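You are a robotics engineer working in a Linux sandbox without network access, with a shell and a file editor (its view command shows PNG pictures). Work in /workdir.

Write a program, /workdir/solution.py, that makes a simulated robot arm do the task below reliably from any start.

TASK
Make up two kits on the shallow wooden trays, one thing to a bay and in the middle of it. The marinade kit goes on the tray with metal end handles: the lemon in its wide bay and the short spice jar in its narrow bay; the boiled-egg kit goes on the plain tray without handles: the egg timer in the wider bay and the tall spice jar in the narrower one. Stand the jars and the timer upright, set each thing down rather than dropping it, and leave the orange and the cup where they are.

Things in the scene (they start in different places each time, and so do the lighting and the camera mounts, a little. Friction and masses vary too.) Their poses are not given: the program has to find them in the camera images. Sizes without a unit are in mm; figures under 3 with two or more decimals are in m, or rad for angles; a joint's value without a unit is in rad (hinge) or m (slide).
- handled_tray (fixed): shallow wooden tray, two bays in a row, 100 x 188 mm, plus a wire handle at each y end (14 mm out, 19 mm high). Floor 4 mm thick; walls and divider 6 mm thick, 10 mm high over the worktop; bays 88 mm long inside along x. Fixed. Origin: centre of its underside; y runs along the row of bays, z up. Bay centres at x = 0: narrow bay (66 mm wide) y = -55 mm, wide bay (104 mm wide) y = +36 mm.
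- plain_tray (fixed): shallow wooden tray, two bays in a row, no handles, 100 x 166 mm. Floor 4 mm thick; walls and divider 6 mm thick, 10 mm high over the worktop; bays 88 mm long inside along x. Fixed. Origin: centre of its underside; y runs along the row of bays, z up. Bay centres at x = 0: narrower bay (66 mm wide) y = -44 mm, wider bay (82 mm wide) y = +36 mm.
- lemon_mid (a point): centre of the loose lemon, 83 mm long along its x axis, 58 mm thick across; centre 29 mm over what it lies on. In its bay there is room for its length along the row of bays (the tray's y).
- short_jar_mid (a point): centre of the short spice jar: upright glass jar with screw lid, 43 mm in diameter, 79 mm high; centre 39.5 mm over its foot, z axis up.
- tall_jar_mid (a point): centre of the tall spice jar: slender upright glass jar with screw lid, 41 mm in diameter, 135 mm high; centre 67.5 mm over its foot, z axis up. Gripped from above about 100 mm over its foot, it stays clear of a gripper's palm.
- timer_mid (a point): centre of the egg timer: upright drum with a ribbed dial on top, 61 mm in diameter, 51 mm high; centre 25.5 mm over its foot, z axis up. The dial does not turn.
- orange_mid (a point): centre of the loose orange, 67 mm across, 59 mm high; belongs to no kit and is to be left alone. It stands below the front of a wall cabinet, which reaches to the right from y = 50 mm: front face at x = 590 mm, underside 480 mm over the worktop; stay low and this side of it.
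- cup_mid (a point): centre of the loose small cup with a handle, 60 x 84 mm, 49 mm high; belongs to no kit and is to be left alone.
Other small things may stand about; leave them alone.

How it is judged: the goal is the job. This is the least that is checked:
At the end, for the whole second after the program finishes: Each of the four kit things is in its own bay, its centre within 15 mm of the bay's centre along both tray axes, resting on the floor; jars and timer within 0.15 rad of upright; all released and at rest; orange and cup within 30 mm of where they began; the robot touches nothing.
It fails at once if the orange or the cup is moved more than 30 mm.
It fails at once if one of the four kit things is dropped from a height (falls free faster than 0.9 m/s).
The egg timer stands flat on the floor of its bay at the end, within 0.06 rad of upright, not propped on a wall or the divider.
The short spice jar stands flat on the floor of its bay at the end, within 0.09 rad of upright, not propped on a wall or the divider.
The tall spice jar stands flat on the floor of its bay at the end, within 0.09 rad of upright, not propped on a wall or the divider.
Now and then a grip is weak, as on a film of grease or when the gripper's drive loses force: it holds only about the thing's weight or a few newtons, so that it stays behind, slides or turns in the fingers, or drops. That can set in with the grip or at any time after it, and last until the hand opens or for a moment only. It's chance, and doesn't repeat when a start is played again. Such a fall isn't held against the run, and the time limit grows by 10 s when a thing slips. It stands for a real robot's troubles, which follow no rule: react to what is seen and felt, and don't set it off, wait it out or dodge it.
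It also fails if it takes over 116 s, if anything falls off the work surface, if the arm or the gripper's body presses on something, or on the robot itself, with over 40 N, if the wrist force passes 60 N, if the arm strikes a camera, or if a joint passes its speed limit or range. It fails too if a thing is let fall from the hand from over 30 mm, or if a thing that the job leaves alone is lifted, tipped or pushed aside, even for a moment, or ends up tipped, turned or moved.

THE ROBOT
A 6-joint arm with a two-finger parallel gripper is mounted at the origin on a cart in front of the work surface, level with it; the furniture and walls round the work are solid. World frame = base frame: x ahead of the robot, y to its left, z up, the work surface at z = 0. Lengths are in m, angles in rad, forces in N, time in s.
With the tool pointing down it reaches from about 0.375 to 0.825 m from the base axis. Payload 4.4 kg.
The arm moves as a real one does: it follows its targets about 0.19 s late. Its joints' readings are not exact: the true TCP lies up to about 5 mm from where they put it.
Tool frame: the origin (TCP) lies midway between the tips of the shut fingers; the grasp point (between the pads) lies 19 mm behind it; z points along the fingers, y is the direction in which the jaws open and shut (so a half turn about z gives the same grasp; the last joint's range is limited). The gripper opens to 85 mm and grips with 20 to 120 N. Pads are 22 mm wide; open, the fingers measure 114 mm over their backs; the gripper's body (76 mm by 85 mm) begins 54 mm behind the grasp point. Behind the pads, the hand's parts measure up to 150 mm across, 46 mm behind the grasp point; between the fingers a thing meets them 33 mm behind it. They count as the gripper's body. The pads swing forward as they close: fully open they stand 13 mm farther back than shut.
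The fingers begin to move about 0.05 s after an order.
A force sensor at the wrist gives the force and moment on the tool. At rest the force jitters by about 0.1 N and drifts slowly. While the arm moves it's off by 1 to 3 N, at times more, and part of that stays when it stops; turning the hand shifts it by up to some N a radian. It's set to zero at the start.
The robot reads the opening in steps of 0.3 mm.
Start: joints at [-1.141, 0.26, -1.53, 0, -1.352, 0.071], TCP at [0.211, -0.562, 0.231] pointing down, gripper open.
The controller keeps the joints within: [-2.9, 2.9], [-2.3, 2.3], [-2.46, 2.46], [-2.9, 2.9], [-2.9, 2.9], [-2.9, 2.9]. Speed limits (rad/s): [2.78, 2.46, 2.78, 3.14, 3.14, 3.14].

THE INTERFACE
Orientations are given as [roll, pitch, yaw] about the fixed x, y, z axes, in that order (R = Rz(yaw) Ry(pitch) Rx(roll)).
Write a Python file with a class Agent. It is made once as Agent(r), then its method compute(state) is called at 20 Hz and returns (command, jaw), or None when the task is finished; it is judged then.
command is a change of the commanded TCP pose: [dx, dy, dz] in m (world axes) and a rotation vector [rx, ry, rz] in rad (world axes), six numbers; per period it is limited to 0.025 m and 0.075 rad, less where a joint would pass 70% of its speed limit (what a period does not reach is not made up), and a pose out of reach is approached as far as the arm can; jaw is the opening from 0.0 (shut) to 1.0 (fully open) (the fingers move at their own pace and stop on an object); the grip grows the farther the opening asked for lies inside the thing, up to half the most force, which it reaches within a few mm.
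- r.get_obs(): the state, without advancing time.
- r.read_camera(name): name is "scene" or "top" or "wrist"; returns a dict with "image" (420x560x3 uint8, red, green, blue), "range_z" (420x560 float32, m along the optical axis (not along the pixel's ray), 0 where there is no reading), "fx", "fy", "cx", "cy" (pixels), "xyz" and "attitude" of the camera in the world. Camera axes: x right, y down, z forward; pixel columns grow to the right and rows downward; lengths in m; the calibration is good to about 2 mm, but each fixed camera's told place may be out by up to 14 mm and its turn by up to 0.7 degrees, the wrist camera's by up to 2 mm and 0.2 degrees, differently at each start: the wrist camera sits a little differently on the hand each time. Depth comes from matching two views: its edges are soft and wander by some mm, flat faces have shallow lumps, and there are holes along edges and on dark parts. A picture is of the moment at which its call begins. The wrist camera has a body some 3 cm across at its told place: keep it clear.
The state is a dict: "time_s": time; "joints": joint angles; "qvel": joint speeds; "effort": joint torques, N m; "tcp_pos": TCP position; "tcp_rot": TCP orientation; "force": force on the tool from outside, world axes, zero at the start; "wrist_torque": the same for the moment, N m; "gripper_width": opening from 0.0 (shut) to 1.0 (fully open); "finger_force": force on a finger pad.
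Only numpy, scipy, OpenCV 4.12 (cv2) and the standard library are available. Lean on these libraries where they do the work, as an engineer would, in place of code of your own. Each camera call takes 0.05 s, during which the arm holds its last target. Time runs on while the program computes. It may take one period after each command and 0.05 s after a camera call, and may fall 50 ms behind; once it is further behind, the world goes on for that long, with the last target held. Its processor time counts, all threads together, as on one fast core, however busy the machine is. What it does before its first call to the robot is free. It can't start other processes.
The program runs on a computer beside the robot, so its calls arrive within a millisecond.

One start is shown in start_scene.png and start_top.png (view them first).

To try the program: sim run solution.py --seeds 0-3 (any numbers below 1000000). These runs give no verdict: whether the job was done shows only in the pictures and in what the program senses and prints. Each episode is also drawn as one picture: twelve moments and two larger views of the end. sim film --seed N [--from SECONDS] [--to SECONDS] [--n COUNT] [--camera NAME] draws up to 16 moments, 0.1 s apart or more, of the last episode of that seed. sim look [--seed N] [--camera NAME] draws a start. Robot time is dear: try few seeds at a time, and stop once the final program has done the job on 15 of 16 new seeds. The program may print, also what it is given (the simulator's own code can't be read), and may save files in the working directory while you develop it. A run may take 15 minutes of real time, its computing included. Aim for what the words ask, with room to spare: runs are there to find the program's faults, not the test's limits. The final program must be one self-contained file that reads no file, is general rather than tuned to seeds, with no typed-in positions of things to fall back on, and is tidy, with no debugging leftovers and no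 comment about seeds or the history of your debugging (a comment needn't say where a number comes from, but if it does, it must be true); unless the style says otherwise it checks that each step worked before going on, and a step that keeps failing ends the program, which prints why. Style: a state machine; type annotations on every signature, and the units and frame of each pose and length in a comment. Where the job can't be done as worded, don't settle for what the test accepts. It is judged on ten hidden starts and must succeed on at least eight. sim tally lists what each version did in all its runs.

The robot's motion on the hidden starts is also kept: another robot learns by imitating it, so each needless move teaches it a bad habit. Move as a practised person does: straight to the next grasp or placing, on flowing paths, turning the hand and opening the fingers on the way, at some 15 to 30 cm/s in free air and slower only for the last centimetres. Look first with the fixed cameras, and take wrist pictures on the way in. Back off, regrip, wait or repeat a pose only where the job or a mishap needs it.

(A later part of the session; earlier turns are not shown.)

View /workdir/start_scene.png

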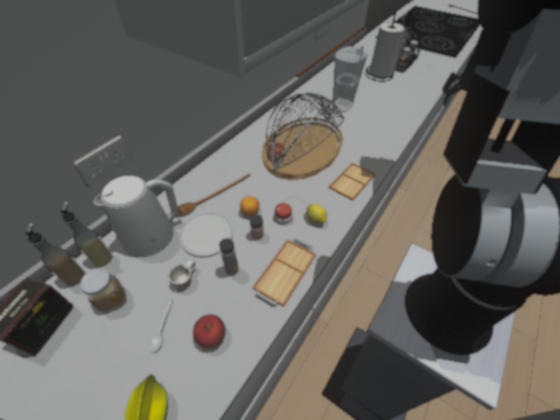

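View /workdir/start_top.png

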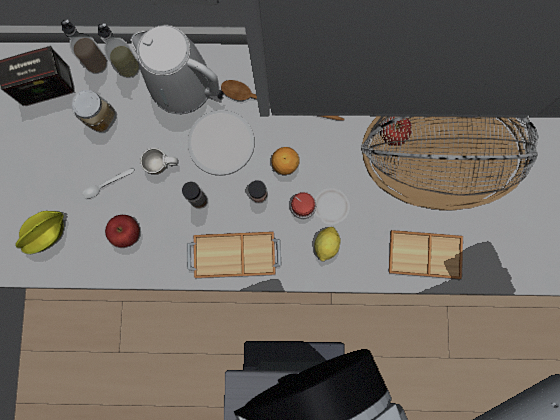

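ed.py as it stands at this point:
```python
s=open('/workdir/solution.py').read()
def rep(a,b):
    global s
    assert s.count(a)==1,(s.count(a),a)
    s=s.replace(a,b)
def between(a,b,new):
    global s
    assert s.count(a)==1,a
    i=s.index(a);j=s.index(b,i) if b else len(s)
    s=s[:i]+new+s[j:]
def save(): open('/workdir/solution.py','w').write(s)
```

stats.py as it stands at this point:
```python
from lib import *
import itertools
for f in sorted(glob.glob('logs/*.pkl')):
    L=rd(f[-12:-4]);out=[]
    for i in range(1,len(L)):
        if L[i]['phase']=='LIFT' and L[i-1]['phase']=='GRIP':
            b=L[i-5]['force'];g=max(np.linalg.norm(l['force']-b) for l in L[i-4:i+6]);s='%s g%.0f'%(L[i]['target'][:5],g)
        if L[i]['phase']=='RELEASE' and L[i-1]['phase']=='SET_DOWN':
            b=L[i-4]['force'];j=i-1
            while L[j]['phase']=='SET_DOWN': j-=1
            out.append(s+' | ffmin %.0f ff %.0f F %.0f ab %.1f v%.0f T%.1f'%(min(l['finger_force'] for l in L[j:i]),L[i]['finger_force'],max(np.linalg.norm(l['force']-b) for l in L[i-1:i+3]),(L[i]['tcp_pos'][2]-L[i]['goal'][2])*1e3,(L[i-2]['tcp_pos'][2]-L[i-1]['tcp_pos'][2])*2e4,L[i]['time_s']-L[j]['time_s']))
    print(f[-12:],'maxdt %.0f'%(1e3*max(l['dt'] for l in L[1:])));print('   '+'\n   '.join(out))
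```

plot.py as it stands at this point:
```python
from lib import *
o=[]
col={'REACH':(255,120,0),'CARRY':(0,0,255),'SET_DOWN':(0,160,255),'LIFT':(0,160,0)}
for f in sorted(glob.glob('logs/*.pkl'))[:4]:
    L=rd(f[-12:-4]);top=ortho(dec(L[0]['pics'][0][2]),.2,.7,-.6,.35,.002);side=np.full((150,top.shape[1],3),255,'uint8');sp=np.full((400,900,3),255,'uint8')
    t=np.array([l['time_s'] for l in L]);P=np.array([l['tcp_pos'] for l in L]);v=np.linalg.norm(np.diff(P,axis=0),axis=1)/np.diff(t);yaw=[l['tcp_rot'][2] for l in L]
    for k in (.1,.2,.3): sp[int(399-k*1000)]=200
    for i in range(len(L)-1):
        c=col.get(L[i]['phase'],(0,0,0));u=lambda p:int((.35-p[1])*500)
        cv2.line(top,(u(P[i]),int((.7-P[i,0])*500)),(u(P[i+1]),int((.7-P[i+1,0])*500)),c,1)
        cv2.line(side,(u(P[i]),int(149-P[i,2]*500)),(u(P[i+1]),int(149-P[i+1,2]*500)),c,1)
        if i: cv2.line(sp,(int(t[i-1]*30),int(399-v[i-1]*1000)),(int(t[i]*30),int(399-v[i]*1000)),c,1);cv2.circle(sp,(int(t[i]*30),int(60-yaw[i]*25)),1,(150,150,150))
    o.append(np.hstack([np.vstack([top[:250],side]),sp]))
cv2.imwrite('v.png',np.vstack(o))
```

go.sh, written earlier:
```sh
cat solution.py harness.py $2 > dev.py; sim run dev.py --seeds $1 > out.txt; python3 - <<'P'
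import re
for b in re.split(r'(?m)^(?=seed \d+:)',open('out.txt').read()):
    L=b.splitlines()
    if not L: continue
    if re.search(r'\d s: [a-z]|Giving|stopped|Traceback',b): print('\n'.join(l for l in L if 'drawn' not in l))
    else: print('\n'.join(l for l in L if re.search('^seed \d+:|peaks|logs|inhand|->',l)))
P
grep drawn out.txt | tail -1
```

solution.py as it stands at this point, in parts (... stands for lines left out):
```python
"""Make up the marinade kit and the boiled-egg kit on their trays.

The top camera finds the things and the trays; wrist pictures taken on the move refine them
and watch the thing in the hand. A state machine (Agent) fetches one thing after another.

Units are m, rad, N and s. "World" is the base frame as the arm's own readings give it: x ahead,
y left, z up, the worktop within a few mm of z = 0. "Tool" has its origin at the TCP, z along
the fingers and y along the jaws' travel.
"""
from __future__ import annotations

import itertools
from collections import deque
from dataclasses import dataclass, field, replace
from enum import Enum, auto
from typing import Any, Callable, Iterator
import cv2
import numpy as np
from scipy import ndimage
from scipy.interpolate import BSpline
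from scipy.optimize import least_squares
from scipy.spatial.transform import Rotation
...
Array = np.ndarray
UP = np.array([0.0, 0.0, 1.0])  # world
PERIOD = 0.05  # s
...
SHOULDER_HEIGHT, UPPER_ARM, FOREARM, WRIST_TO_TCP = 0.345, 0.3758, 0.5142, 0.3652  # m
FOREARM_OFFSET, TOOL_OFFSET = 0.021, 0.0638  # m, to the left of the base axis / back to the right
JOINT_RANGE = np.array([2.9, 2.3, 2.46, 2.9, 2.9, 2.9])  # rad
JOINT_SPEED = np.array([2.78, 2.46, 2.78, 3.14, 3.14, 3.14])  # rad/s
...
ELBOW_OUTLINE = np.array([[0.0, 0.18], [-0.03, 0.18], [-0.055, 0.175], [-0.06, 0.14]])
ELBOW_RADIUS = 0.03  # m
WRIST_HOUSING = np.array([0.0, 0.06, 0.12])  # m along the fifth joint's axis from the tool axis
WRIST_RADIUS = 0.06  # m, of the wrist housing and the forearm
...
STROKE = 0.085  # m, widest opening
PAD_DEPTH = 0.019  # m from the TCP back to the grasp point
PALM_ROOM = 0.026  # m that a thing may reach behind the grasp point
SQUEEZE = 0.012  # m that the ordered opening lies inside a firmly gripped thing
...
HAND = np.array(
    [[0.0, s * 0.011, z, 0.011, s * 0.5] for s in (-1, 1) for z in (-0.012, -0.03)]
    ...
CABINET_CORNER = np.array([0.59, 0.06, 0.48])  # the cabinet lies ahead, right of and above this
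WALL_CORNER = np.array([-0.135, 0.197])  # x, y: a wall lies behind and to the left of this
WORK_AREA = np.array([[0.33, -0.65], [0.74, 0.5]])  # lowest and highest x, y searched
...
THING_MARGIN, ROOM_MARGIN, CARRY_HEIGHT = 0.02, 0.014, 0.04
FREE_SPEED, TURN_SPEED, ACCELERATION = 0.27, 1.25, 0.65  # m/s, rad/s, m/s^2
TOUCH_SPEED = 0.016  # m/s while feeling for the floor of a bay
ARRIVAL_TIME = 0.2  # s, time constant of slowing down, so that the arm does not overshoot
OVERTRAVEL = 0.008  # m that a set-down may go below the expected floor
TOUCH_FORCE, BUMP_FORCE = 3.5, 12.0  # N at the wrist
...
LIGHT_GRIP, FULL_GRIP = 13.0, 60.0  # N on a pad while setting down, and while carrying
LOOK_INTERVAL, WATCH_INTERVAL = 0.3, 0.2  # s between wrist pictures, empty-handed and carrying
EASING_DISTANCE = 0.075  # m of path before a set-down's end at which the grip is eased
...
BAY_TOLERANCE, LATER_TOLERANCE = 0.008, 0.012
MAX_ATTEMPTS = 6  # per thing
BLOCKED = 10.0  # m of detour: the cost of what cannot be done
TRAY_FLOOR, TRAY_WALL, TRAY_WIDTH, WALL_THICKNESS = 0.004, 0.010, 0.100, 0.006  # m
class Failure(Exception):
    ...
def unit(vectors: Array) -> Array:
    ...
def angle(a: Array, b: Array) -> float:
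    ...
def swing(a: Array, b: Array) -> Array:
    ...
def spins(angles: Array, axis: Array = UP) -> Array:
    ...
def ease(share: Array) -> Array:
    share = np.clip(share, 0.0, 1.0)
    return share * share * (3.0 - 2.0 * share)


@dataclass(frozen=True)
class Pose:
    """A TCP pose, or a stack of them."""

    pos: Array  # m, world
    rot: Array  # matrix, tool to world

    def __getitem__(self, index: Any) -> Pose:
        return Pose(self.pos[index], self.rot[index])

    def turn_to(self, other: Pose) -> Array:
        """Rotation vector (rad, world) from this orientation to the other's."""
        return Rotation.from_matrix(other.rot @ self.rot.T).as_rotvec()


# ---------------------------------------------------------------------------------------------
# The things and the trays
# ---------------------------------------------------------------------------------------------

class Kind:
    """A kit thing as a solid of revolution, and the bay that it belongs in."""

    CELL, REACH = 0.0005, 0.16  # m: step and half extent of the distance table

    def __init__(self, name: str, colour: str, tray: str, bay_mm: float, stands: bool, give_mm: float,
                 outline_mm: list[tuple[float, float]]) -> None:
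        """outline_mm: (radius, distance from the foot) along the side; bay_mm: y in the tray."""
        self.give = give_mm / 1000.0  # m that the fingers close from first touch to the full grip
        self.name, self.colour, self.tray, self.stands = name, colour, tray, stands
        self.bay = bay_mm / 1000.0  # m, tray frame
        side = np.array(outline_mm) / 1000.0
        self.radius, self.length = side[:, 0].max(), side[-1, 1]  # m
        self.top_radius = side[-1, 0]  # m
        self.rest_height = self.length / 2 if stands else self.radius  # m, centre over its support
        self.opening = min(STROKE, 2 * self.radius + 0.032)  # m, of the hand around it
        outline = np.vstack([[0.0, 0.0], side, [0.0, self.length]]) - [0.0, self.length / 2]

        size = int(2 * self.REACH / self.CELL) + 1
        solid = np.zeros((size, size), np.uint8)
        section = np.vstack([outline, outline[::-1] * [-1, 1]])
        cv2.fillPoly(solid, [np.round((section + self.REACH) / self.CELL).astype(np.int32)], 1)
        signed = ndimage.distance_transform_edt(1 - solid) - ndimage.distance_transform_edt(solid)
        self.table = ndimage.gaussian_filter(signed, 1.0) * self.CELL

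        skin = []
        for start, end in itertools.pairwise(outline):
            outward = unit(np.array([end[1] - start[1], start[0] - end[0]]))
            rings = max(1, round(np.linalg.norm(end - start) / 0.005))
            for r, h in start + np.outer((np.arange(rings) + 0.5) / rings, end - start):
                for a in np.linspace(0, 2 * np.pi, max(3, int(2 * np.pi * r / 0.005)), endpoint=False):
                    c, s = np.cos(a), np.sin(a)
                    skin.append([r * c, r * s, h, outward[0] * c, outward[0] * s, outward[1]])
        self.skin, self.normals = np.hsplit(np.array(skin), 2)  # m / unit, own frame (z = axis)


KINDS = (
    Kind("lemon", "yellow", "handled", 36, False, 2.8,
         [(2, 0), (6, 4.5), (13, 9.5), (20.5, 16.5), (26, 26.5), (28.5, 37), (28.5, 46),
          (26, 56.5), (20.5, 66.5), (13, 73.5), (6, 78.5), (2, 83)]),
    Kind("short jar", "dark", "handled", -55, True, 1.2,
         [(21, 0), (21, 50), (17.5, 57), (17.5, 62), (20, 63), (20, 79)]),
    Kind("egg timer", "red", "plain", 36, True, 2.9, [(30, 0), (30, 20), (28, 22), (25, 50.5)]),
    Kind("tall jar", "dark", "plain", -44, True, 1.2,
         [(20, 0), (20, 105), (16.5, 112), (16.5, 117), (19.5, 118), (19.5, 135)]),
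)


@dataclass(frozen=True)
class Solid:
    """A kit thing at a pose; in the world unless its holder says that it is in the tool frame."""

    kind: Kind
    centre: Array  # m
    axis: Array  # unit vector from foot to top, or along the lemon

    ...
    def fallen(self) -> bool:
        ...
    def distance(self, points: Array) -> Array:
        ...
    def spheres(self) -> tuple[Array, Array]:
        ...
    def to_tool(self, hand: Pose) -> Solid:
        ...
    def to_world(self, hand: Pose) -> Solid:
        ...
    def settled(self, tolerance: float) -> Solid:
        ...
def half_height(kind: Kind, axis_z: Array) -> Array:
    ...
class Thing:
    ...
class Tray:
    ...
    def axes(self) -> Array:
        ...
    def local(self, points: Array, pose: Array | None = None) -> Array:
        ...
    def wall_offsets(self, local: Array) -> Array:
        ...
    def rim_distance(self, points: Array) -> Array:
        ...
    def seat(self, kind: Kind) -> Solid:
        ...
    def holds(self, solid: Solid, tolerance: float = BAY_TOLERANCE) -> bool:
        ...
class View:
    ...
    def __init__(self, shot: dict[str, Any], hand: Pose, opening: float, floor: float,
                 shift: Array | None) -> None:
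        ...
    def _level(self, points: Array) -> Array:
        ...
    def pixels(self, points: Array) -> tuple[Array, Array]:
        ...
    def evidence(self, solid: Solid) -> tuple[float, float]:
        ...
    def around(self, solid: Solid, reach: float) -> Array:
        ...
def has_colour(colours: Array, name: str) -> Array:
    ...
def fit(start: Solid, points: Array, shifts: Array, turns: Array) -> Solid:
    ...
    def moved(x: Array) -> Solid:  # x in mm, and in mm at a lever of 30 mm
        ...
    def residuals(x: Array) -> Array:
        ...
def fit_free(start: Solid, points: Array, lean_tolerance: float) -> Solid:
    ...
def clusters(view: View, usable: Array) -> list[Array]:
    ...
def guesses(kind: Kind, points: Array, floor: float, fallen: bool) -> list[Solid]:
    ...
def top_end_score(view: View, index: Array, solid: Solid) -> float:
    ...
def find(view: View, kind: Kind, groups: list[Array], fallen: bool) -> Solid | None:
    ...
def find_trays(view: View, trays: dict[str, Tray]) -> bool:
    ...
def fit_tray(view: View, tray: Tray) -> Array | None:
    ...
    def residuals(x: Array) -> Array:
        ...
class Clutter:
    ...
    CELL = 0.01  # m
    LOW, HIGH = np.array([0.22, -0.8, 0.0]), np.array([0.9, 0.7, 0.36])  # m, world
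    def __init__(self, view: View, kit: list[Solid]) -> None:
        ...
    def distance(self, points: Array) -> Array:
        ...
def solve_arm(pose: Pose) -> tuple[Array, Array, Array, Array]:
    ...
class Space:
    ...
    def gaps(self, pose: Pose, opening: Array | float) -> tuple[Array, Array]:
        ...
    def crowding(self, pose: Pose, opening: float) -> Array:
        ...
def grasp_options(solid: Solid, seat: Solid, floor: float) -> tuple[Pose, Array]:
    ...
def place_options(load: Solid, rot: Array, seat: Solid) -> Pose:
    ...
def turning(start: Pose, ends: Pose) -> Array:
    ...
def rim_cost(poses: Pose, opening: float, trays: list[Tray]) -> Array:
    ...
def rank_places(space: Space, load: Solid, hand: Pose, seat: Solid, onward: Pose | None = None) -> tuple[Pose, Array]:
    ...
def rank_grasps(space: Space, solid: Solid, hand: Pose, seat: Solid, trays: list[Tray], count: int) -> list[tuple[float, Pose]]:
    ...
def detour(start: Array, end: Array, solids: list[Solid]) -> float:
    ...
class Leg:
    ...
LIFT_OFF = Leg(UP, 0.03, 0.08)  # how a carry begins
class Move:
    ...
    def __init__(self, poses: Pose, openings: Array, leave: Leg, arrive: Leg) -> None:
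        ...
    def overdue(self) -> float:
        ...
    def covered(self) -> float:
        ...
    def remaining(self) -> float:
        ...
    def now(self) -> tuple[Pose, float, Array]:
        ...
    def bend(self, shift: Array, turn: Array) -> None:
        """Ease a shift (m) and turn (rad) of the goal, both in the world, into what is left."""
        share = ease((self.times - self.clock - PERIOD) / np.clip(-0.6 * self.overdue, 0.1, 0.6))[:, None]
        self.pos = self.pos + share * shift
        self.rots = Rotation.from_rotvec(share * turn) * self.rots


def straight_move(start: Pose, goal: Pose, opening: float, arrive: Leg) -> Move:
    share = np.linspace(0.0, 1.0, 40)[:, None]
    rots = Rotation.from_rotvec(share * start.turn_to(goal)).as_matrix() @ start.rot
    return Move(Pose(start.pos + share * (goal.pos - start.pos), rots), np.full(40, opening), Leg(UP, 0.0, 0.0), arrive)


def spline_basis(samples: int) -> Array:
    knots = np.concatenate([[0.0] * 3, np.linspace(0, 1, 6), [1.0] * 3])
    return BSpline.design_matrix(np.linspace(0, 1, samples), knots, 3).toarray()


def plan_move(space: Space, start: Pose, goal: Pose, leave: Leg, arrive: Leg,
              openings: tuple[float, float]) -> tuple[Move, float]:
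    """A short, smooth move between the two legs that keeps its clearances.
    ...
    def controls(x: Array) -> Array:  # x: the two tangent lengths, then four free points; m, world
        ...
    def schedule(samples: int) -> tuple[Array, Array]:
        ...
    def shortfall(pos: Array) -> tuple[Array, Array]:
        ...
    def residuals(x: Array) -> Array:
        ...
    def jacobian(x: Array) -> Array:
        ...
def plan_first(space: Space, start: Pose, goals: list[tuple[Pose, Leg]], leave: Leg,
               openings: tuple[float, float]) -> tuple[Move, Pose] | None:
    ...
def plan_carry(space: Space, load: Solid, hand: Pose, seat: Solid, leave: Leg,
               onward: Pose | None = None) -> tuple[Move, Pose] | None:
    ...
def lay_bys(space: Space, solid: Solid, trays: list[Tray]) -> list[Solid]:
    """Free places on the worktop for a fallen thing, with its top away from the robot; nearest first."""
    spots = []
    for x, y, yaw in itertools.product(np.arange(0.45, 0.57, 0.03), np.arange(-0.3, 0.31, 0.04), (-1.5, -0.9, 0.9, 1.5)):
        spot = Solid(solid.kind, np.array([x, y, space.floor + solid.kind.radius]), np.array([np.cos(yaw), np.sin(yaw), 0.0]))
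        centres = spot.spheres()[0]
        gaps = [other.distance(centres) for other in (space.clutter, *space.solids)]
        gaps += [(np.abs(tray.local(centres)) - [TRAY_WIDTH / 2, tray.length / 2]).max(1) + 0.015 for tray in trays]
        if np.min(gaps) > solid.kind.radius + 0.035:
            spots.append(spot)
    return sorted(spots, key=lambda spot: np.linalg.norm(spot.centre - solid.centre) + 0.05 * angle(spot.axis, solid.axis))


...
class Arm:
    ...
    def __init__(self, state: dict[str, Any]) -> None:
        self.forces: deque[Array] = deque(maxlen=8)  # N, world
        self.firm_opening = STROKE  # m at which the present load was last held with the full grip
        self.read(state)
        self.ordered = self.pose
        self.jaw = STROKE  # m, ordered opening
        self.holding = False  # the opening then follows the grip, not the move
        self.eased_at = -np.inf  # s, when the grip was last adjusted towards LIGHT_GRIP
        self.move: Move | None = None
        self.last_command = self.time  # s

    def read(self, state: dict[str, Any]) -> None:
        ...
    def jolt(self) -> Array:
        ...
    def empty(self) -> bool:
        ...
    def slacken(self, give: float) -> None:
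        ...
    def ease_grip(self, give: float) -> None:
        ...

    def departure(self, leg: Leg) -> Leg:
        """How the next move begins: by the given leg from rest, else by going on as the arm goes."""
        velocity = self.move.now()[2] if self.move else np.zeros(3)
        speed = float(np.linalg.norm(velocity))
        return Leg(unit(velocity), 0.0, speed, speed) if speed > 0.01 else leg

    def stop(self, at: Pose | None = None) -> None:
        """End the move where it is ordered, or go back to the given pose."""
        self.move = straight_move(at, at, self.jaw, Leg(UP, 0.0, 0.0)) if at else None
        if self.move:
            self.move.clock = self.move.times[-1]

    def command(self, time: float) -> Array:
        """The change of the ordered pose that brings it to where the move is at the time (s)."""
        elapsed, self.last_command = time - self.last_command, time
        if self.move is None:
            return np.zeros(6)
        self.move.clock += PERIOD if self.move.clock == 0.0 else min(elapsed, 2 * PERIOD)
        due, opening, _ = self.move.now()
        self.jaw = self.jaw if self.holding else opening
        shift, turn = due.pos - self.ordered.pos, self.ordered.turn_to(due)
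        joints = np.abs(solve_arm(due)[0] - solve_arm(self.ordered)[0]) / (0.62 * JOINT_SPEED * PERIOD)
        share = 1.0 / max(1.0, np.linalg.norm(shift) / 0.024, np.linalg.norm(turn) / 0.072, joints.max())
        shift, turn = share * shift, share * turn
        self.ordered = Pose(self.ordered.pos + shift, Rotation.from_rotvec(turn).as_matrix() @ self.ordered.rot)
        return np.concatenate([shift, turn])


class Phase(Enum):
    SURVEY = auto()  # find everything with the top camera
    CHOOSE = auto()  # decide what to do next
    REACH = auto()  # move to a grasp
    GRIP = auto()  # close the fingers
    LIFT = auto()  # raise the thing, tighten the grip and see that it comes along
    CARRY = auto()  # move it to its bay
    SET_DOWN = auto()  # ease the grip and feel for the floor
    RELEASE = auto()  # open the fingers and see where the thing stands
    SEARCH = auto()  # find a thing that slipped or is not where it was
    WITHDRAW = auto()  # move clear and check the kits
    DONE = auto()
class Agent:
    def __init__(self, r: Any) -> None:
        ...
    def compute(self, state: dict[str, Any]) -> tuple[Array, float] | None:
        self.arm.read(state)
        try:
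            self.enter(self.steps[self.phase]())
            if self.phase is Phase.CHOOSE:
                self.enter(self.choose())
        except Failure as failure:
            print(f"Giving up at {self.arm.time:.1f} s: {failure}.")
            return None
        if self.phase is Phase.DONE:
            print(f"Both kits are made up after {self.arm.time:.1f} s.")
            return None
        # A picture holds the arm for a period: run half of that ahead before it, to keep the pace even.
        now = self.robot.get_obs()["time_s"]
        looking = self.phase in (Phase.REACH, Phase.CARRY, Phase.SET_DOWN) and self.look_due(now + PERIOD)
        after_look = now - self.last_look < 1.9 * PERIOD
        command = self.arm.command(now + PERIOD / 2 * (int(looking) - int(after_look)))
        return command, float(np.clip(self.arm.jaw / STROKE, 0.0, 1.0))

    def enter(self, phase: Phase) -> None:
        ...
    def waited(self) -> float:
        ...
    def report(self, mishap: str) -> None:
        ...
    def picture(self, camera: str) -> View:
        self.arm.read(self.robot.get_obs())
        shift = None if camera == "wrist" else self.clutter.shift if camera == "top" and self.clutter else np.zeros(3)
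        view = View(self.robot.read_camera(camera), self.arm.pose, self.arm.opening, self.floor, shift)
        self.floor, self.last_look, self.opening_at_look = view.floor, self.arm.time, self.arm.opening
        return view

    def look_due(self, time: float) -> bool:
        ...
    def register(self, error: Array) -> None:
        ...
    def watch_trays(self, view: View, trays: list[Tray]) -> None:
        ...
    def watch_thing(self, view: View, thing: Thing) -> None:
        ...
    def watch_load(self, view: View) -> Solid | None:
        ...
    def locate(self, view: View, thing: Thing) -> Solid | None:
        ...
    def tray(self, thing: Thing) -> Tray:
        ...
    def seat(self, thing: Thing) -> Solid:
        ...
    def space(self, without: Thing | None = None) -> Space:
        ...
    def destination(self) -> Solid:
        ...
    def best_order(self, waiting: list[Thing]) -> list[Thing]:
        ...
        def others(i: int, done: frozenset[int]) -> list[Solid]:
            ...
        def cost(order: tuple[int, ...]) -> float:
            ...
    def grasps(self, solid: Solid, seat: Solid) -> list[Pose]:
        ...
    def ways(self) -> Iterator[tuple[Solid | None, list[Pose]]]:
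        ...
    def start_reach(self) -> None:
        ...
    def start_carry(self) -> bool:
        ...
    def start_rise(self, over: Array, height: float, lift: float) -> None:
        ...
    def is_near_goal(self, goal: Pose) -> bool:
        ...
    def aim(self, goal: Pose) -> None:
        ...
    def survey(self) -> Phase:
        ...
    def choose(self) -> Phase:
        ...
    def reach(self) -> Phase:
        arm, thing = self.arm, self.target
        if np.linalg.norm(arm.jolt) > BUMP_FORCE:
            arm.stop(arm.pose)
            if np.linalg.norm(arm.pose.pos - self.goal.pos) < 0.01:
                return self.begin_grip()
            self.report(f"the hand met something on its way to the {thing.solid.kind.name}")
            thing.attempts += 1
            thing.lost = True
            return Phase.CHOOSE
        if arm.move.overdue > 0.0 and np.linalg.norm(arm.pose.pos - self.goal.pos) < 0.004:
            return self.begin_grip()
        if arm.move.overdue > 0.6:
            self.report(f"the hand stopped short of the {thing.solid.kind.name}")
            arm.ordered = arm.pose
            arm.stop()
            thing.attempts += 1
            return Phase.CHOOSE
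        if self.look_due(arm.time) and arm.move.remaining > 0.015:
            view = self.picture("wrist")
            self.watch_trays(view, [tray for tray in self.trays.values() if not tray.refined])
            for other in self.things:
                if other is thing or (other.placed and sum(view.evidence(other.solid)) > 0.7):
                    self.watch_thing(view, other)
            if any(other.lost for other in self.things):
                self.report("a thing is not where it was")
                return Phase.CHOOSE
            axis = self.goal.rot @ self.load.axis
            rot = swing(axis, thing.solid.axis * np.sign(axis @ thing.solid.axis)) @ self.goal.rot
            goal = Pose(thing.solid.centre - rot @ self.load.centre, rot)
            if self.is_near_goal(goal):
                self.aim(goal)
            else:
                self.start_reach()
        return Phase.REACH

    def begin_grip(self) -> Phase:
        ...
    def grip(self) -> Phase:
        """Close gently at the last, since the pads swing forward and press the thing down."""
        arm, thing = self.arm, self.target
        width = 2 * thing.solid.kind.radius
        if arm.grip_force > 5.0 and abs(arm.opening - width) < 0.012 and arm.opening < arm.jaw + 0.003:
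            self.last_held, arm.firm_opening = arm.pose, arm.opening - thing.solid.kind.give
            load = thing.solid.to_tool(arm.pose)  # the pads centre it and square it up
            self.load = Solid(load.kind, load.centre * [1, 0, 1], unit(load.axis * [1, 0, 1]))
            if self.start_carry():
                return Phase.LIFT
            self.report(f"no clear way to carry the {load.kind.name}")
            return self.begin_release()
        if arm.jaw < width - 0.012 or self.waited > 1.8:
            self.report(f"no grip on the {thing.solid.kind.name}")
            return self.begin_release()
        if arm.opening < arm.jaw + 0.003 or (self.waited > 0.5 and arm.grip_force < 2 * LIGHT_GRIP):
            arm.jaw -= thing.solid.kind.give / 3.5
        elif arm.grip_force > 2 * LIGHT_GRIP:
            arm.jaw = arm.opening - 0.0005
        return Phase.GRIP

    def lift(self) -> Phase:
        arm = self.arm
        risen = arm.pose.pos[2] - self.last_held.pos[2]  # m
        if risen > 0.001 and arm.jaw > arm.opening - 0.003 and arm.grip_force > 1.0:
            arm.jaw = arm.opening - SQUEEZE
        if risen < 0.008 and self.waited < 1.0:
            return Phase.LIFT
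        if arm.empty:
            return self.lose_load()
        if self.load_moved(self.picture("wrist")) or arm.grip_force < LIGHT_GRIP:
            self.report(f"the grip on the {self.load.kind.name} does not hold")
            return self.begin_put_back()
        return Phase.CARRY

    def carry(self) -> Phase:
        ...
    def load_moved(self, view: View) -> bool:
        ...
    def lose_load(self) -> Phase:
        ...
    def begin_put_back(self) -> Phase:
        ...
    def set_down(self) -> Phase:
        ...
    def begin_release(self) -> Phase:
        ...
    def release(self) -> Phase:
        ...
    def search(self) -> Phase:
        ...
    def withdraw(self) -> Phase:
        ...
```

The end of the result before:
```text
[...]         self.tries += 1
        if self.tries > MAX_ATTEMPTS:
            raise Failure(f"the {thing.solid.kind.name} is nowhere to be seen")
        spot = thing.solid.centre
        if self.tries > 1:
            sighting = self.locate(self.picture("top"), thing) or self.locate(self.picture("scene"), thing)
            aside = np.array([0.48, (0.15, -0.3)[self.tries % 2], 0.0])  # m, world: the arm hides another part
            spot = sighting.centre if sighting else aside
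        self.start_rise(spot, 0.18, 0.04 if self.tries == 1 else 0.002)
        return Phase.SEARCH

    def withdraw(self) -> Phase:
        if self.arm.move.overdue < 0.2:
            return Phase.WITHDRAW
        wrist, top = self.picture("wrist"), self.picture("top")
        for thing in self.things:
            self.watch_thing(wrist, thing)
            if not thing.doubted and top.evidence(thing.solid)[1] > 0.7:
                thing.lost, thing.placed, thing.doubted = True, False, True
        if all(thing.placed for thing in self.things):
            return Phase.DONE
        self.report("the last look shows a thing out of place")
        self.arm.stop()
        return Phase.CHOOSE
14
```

```bash
cd /workdir; python3 - <<'E'
from ed import *
between("    def stop(self, at","        shift, turn = due.pos",'''    def stop(self, at: Pose | None = None) -> None:
        """End the move, and stay where it has got to or go back to the given pose."""
        self.move, self.rest = None, at or self.rest

    def command(self, time: float) -> Array:
        """The change of the ordered pose that brings it to where the move is at the time (s)."""
        elapsed, self.last_command = time - self.last_command, time
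        due = self.rest or self.ordered
        if self.move:
            self.move.clock += PERIOD if self.move.clock == 0.0 else min(elapsed, 2 * PERIOD)
            due, opening, _ = self.move.now()
            self.jaw, self.rest = self.jaw if self.holding else opening, None
''')
rep('''        self.move: Move | None = None
''','''        self.move: Move | None = None
        self.rest: Pose | None = None  # where to stay while there is no move
''')
rep('''            arm.ordered = arm.pose
            arm.stop()
''','''            arm.ordered = arm.pose
            arm.stop(arm.pose)
''')
rep('''        after_look = now - self.last_look < 1.9 * PERIOD
        command = self.arm.command(now + PERIOD / 2 * (int(looking) - int(after_look)))
''','''        command = self.arm.command(now + PERIOD / 2 if looking else now)
''')
rep('''        if arm.grip_force > 5.0 and abs(arm.opening - width) < 0.012 and arm.opening < arm.jaw + 0.003:
''','''        following = arm.opening < arm.jaw + 0.003
        if following and arm.grip_force > 5.0:
''')
between("        if arm.jaw < width - 0.012 or","    def lift(self)",'''        if arm.jaw < 2 * thing.solid.kind.radius - 0.012 or (self.waited > 0.6 and not following):
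            self.report(f"no grip on the {thing.solid.kind.name}")
            return self.begin_release()
        if following:
            arm.jaw -= thing.solid.kind.give / 3.5
        return Phase.GRIP

''')
rep("        width = 2 * thing.solid.kind.radius\n","")
rep('''        shift = None if camera == "wrist" else self.clutter.shift if camera == "top" and self.clutter else np.zeros(3)
''','''        shifts = {"wrist": None, "scene": np.zeros(3), "top": self.clutter.shift if self.clutter else np.zeros(3)}
''')
rep("self.arm.opening, self.floor, shift)","self.arm.opening, self.floor, shifts[camera])")
save()
E
awk 'length>120{print NR": "$0}' solution.py
```

```text
468:             if confirmed < 0.4 or refuted > (0.6 if not fallen else 0.3) * confirmed or misfit > 0.55 or abs(foot) > 0.016:
505:     for tray, (_, centre, row) in zip(sorted(trays.values(), key=lambda t: t.length), sorted(boxes, key=lambda b: b[0])):
606:             foot = pose.pos[..., 2] + vertical @ self.load.centre - half_height(self.load.kind, vertical @ self.load.axis)
629:         margins = np.concatenate([[CARRY_HEIGHT], np.full(things.shape[-1], THING_MARGIN), np.full(room.shape[-1], ROOM_MARGIN)])
684:     tips = np.array([[x, side * (opening / 2 + out), -0.004] for x in (-0.01, 0.01) for side in (-1, 1) for out in (-0.01, 0.0, 0.012)])
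702: def rank_grasps(space: Space, solid: Solid, hand: Pose, seat: Solid, trays: list[Tray], count: int) -> list[tuple[float, Pose]]:
902:     for x, y, yaw in itertools.product(np.arange(0.45, 0.57, 0.03), np.arange(-0.3, 0.31, 0.04), (-1.5, -0.9, 0.9, 1.5)):
903:         spot = Solid(solid.kind, np.array([x, y, space.floor + solid.kind.radius]), np.array([np.cos(yaw), np.sin(yaw), 0.0]))
909:     return sorted(spots, key=lambda spot: np.linalg.norm(spot.centre - solid.centre) + 0.05 * angle(spot.axis, solid.axis))
1170:                     fetches[i, done] = min(best[0][0], BLOCKED) + 2 * BLOCKED * taken + detour(solid.centre, seat.centre, solids)
1171:                 total += fetches[i, done] + (detour(at, solid.centre, solids) + np.linalg.norm((at - solid.centre)[:2])) / 2
1226:         offsets = np.array([[x, y, z] for x in np.arange(-0.2, 0.13, 0.02) for y in (-0.05, 0.0, 0.05) for z in (0.0, 0.03)])
1418:         self.arm.move = straight_move(self.arm.ordered, Pose(self.goal.pos - OVERTRAVEL * UP, hand.rot), self.arm.jaw, arrive)
1472:             at_rest = np.linalg.norm(solid.centre - thing.solid.centre) < 0.003 and abs(solid.axis @ thing.solid.axis) > 0.98
```

```bash
cd /workdir; python3 - <<'E'
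from ed import *
rep('''            if confirmed < 0.4 or refuted > (0.6 if not fallen else 0.3) * confirmed or misfit > 0.55 or abs(foot) > 0.016:
''','''            if confirmed < 0.4 or refuted > (0.3 if fallen else 0.6) * confirmed or misfit > 0.55 or abs(foot) > 0.016:
''')
rep('''    for tray, (_, centre, row) in zip(sorted(trays.values(), key=lambda t: t.length), sorted(boxes, key=lambda b: b[0])):
''','''    boxes.sort(key=lambda box: box[0])
    for tray, (_, centre, row) in zip(sorted(trays.values(), key=lambda tray: tray.length), boxes):
''')
rep('''            foot = pose.pos[..., 2] + vertical @ self.load.centre - half_height(self.load.kind, vertical @ self.load.axis)
            height = np.minimum(height, foot)
''','''            middle = pose.pos[..., 2] + vertical @ self.load.centre
            height = np.minimum(height, middle - half_height(self.load.kind, vertical @ self.load.axis))
''')
rep('''        margins = np.concatenate([[CARRY_HEIGHT], np.full(things.shape[-1], THING_MARGIN), np.full(room.shape[-1], ROOM_MARGIN)])
''','''        margins = np.repeat([CARRY_HEIGHT, THING_MARGIN, ROOM_MARGIN], [1, things.shape[-1], room.shape[-1]])
''')
rep('''-0.004] for x in (-0.01, 0.01) for side''','''-0.004]  # m, tool
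                     for x in (-0.01, 0.01) for side''')
rep("trays: list[Tray], count: int) ->","trays: list[Tray],\n                count: int) ->")
between("    for x, y, yaw in itertools.product(np.arange(0.45","        centres = spot.spheres",'''    xs, ys = np.arange(0.45, 0.57, 0.03), np.arange(-0.3, 0.31, 0.04)  # m, world: well within reach
    for x, y, yaw in itertools.product(xs, ys, (-1.5, -0.9, 0.9, 1.5)):
        centre = np.array([x, y, space.floor + solid.kind.radius])
        spot = Solid(solid.kind, centre, np.array([np.cos(yaw), np.sin(yaw), 0.0]))
''')
rep("key=lambda spot: np.linalg.norm(spot.centre - solid.centre) + 0.05 * angle(spot.axis, solid.axis))","key=lambda s: np.linalg.norm(s.centre - solid.centre) + 0.05 * angle(s.axis, solid.axis))")
rep('''BLOCKED * taken + detour(solid.centre, seat.centre, solids)
                total += fetches[i, done] + (detour(at, solid.centre, solids) + np.linalg.norm((at - solid.centre)[:2])) / 2
''','''BLOCKED * taken
                empty_handed = (detour(at, solid.centre, solids) + detour(at, solid.centre, [])) / 2
                total += empty_handed + fetches[i, done] + detour(solid.centre, seat.centre, solids)
''')
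rep('''        offsets = np.array([[x, y, z] for x in np.arange(-0.2, 0.13, 0.02) for y in (-0.05, 0.0, 0.05) for z in (0.0, 0.03)])
''','''        offsets = np.array(list(itertools.product(np.arange(-0.2, 0.13, 0.02), (-0.05, 0.0, 0.05), (0.0, 0.03))))
''')
rep('''        self.arm.move = straight_move(self.arm.ordered, Pose(self.goal.pos - OVERTRAVEL * UP, hand.rot), self.arm.jaw, arrive)
''','''        lowest = Pose(self.goal.pos - OVERTRAVEL * UP, hand.rot)
        self.arm.move = straight_move(self.arm.ordered, lowest, self.arm.jaw, arrive)
''')
rep('''            at_rest = np.linalg.norm(solid.centre - thing.solid.centre) < 0.003 and abs(solid.axis @ thing.solid.axis) > 0.98
''','''            at_rest = (np.linalg.norm(solid.centre - thing.solid.centre) < 0.003
                       and abs(solid.axis @ thing.solid.axis) > 0.98)
''')
rep('''the tool frame." ''' if False else '''"Tool" has its origin at the TCP, z along
the fingers and y along the jaws' travel.''','''"Tool" has its origin at the TCP, z along
the fingers and y along the jaws' travel. Every Pose is in the world frame, and so is every other
position unless its comment names the tool or a tray.''')
rep('''def straight_move(start: Pose, goal: Pose, opening: float, arrive: Leg) -> Move:
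''','''def straight_move(start: Pose, goal: Pose, opening: float, arrive: Leg) -> Move:
    """A straight move from rest with a constant opening (m)."""
''')
rep('''def spline_basis(samples: int) -> Array:
''','''def spline_basis(samples: int) -> Array:
    """Matrix that takes the eight control points of a cubic B-spline to points along it."""
''')
save()
E
python3 - <<'E'
import ast,re
s=open('/workdir/solution.py').read();t=ast.parse(s)
for n in ast.walk(t):
    if isinstance(n,ast.FunctionDef):
        if n.returns is None or any(a.annotation is None and a.arg!='self' for a in n.args.args): print('unannotated',n.name)
    nm=getattr(n,'name',None) or (n.id if isinstance(n,ast.Name) and isinstance(n.ctx,ast.Store) else n.attr if isinstance(n,ast.Attribute) and isinstance(n.ctx,ast.Store) else None)
    if nm and len(re.findall(r'\b'+nm+r'\b',s))<2: print('unused',nm)
E
awk 'length>120' solution.py; rm logs/*; sh go.sh 50-53 inj.py 2>/dev/null | cut -c1-130 | grep -v -E 'LIFT|REACH|RELEASE'; python3 stats.py; python3 plot.py
```

View /workdir/v.png

```text
unused annotations
unused numpy
unused __getitem__
unused compute
seed 50: stopped at 6.07 s: the force at the wrist passed 60 N (6.07 s, 0.26 s of it while the program computed)
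  peaks (forces smoothed over 0.04 s; joint_speed as a share of its limit): {'wrist_N': 65.52, 'joint_speed': 0.52}
  printed:
    /workdir/logs/1799224101238159582.pkl
    6.0 s: the lemon slipped out of the fingers.
    5.96 SEARCH lemon c=[0.448 0.116 0.083] ax=[-0.45  0.89 -0.  ] tcp=[0.438 0.146 0.069] yaw=[-3.13  0.   -1.28] w=0.0549 ff=0
seed 51: ran (29.33 s, 1.83 s of it while the program computed)
  peaks (forces smoothed over 0.04 s; joint_speed as a share of its limit): {'wrist_N': 28.98, 'joint_speed': 0.29}
  printed:
    /workdir/logs/1799224101221211616.pkl
       INJECT 5.74 short jar [ 0.4287 -0.3177  0.0853]
    5.9 s: the short jar has moved in the fingers.
       INJECT 11.21 lemon [ 0.4544 -0.2382  0.0736]
    11.5 s: the lemon has moved in the fingers.
       INJECT 15.81 egg timer [0.4979 0.138  0.0713]
    16.0 s: the egg timer has moved in the fingers.
         -> egg timer err [  0. -18.   1.] axis [-0.02  0.12  0.99] False True
    16.71 SEARCH egg timer c=[0.426 0.157 0.031] ax=[-0.02  0.12  0.99] tcp=[0.424 0.173 0.027] yaw=[ 3.14 -0.   -1.57] w=0.0824 f
       INJECT 23.51 tall jar [0.552  0.2099 0.092 ]
    23.8 s: the tall jar has moved in the fingers.
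    24.0 s: the tall jar slipped out of the fingers.
    23.96 SEARCH tall jar c=[0.538 0.203 0.069] ax=[-0.01 -0.    1.  ] tcp=[0.51  0.168 0.142] yaw=[-3.14  0.   -1.57] w=0.0358 ff
    Giving up at 26.4 s: there is no clear way to fetch the tall jar.
         -> min gaps mm clutter/things/cabinet/wall [22. 20. 15. 31.]
         -> bystanders moved mm [([0.45, 0.4], 0.8), ([0.61, 0.33], 1.1), ([0.62, 0.02], 18.2)]
seed 52: ran (29.84 s, 0.49 s of it while the program computed)
  peaks (forces smoothed over 0.04 s; joint_speed as a share of its limit): {'wrist_N': 30.92, 'joint_speed': 0.44}
  printed:
    /workdir/logs/1799224101325927222.pkl
       INJECT 4.70 lemon [ 0.4424 -0.071   0.0706]
    5.0 s: the lemon slipped out of the fingers.
    5.05 SEARCH lemon c=[ 0.441 -0.088  0.07 ] ax=[-0.79  0.61 -0.  ] tcp=[ 0.441 -0.111  0.062] yaw=[-3.13 -0.01 -0.86] w=0.0576 
       INJECT 15.14 egg timer [0.4268 0.1657 0.0655]
    15.2 s: the egg timer has moved in the fingers.
       INJECT 19.74 tall jar [0.4206 0.1048 0.0972]
    19.8 s: the tall jar has moved in the fingers.
       INJECT 25.94 short jar [ 0.4141 -0.3094  0.0779]
    26.0 s: the short jar has moved in the fingers.
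    28.44 DONE short jar c=[ 0.416 -0.315  0.044] ax=[0. 0. 1.] tcp=[ 0.415 -0.316  0.119] yaw=[ 3.14 -0.   -1.57] w=0.0741 ff=0
         -> lemon err [-2. -2. -4.] axis [0.19 0.98 0.  ] True False
         -> short jar err [-1.  0. -1.] axis [0. 0. 1.] True False
         -> egg timer err [-2.  0. -2.] axis [0. 0. 1.] True False
         -> tall jar err [ 1.  1. -1.] axis [0. 0. 1.] True False
    Both kits are made up after 28.4 s.
         -> min gaps mm clutter/things/cabinet/wall [26. 14.  7. 21.]
         -> bystanders moved mm [([0.44, 0.41], 0.8), ([0.63, 0.33], 1.3), ([0.63, 0.02], 1.2)]
seed 53: ran (35.26 s, 0.86 s of it while the program computed)
  peaks (forces smoothed over 0.04 s; joint_speed as a share of its limit): {'wrist_N': 54.92, 'joint_speed': 0.45}
  printed:
    /workdir/logs/1799224101232703513.pkl
       INJECT 5.57 egg timer [0.412  0.1523 0.0715]
    5.8 s: the egg timer has moved in the fingers.
       INJECT 10.82 lemon [ 0.4024 -0.2245  0.0686]
    10.9 s: the lemon has moved in the fingers.
         -> lemon err [23. 35. 11.] axis [ 0.41  0.91 -0.  ] False False
       INJECT 22.06 tall jar [0.4372 0.0897 0.1136]
    22.3 s: the tall jar has moved in the fingers.
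       INJECT 27.91 short jar [ 0.4157 -0.3263  0.0796]
    28.1 s: the short jar has moved in the fingers.
    31.3 s: the lemon has moved in the fingers.
    33.81 DONE lemon c=[ 0.407 -0.237  0.035] ax=[ 0.03 -1.    0.  ] tcp=[ 0.403 -0.238  0.098] yaw=[ 3.14  0.   -1.44] w=0.0851 f
         -> lemon err [3. 2. 0.] axis [ 0.03 -1.    0.  ] True False
         -> short jar err [ 0.  1. -1.] axis [0. 0. 1.] True False
         -> egg timer err [ 5. -2. -2.] axis [0. 0. 1.] True False
         -> tall jar err [-1.  5. -1.] axis [0. 0. 1.] True False
    Both kits are made up after 33.8 s.
         -> min gaps mm clutter/things/cabinet/wall [54. 11.  5. 21.]
         -> bystanders moved mm [([0.46, 0.41], 0.9), ([0.61, 0.35], 1.3), ([0.64, 0.05], 0.8)]
4 run
seed 53 drawn, picture: /workdir/pics/film_55_53.png
21211616.pkl maxdt 1866
   short g13 | ffmin 0 ff 0 F 4 ab -8.8 v98 T0.5
   lemon g24 | ffmin 0 ff 0 F 2 ab -6.6 v107 T0.8
   egg t g31 | ffmin 0 ff 0 F 1 ab -5.6 v54 T0.7
   egg t g17 | ffmin 12 ff 14 F 20 ab -2.2 v21 T1.4
32703513.pkl maxdt 340
   egg t g34 | ffmin 0 ff 1 F 4 ab -8.7 v81 T0.5
   lemon g24 | ffmin 0 ff 0 F 1 ab -4.3 v15 T1.5
   lemon g31 | ffmin 14 ff 14 F 18 ab 2.4 v31 T1.4
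   tall  g21 | ffmin 0 ff 0 F 6 ab -7.4 v153 T0.7
   short g13 | ffmin 0 ff 6 F 10 ab -2.4 v16 T0.8
   lemon g56 | ffmin 15 ff 16 F 22 ab -0.3 v13 T1.4
38159582.pkl maxdt 71
   
25927222.pkl maxdt 253
   lemon g32 | ffmin 6 ff 7 F 10 ab -2.5 v21 T1.2
   egg t g17 | ffmin 0 ff 3 F 7 ab -2.8 v45 T0.8
   tall  g7 | ffmin 0 ff 0 F 2 ab -5.3 v164 T0.8
   short g15 | ffmin 0 ff 9 F 13 ab -3.8 v1 T1.4
```

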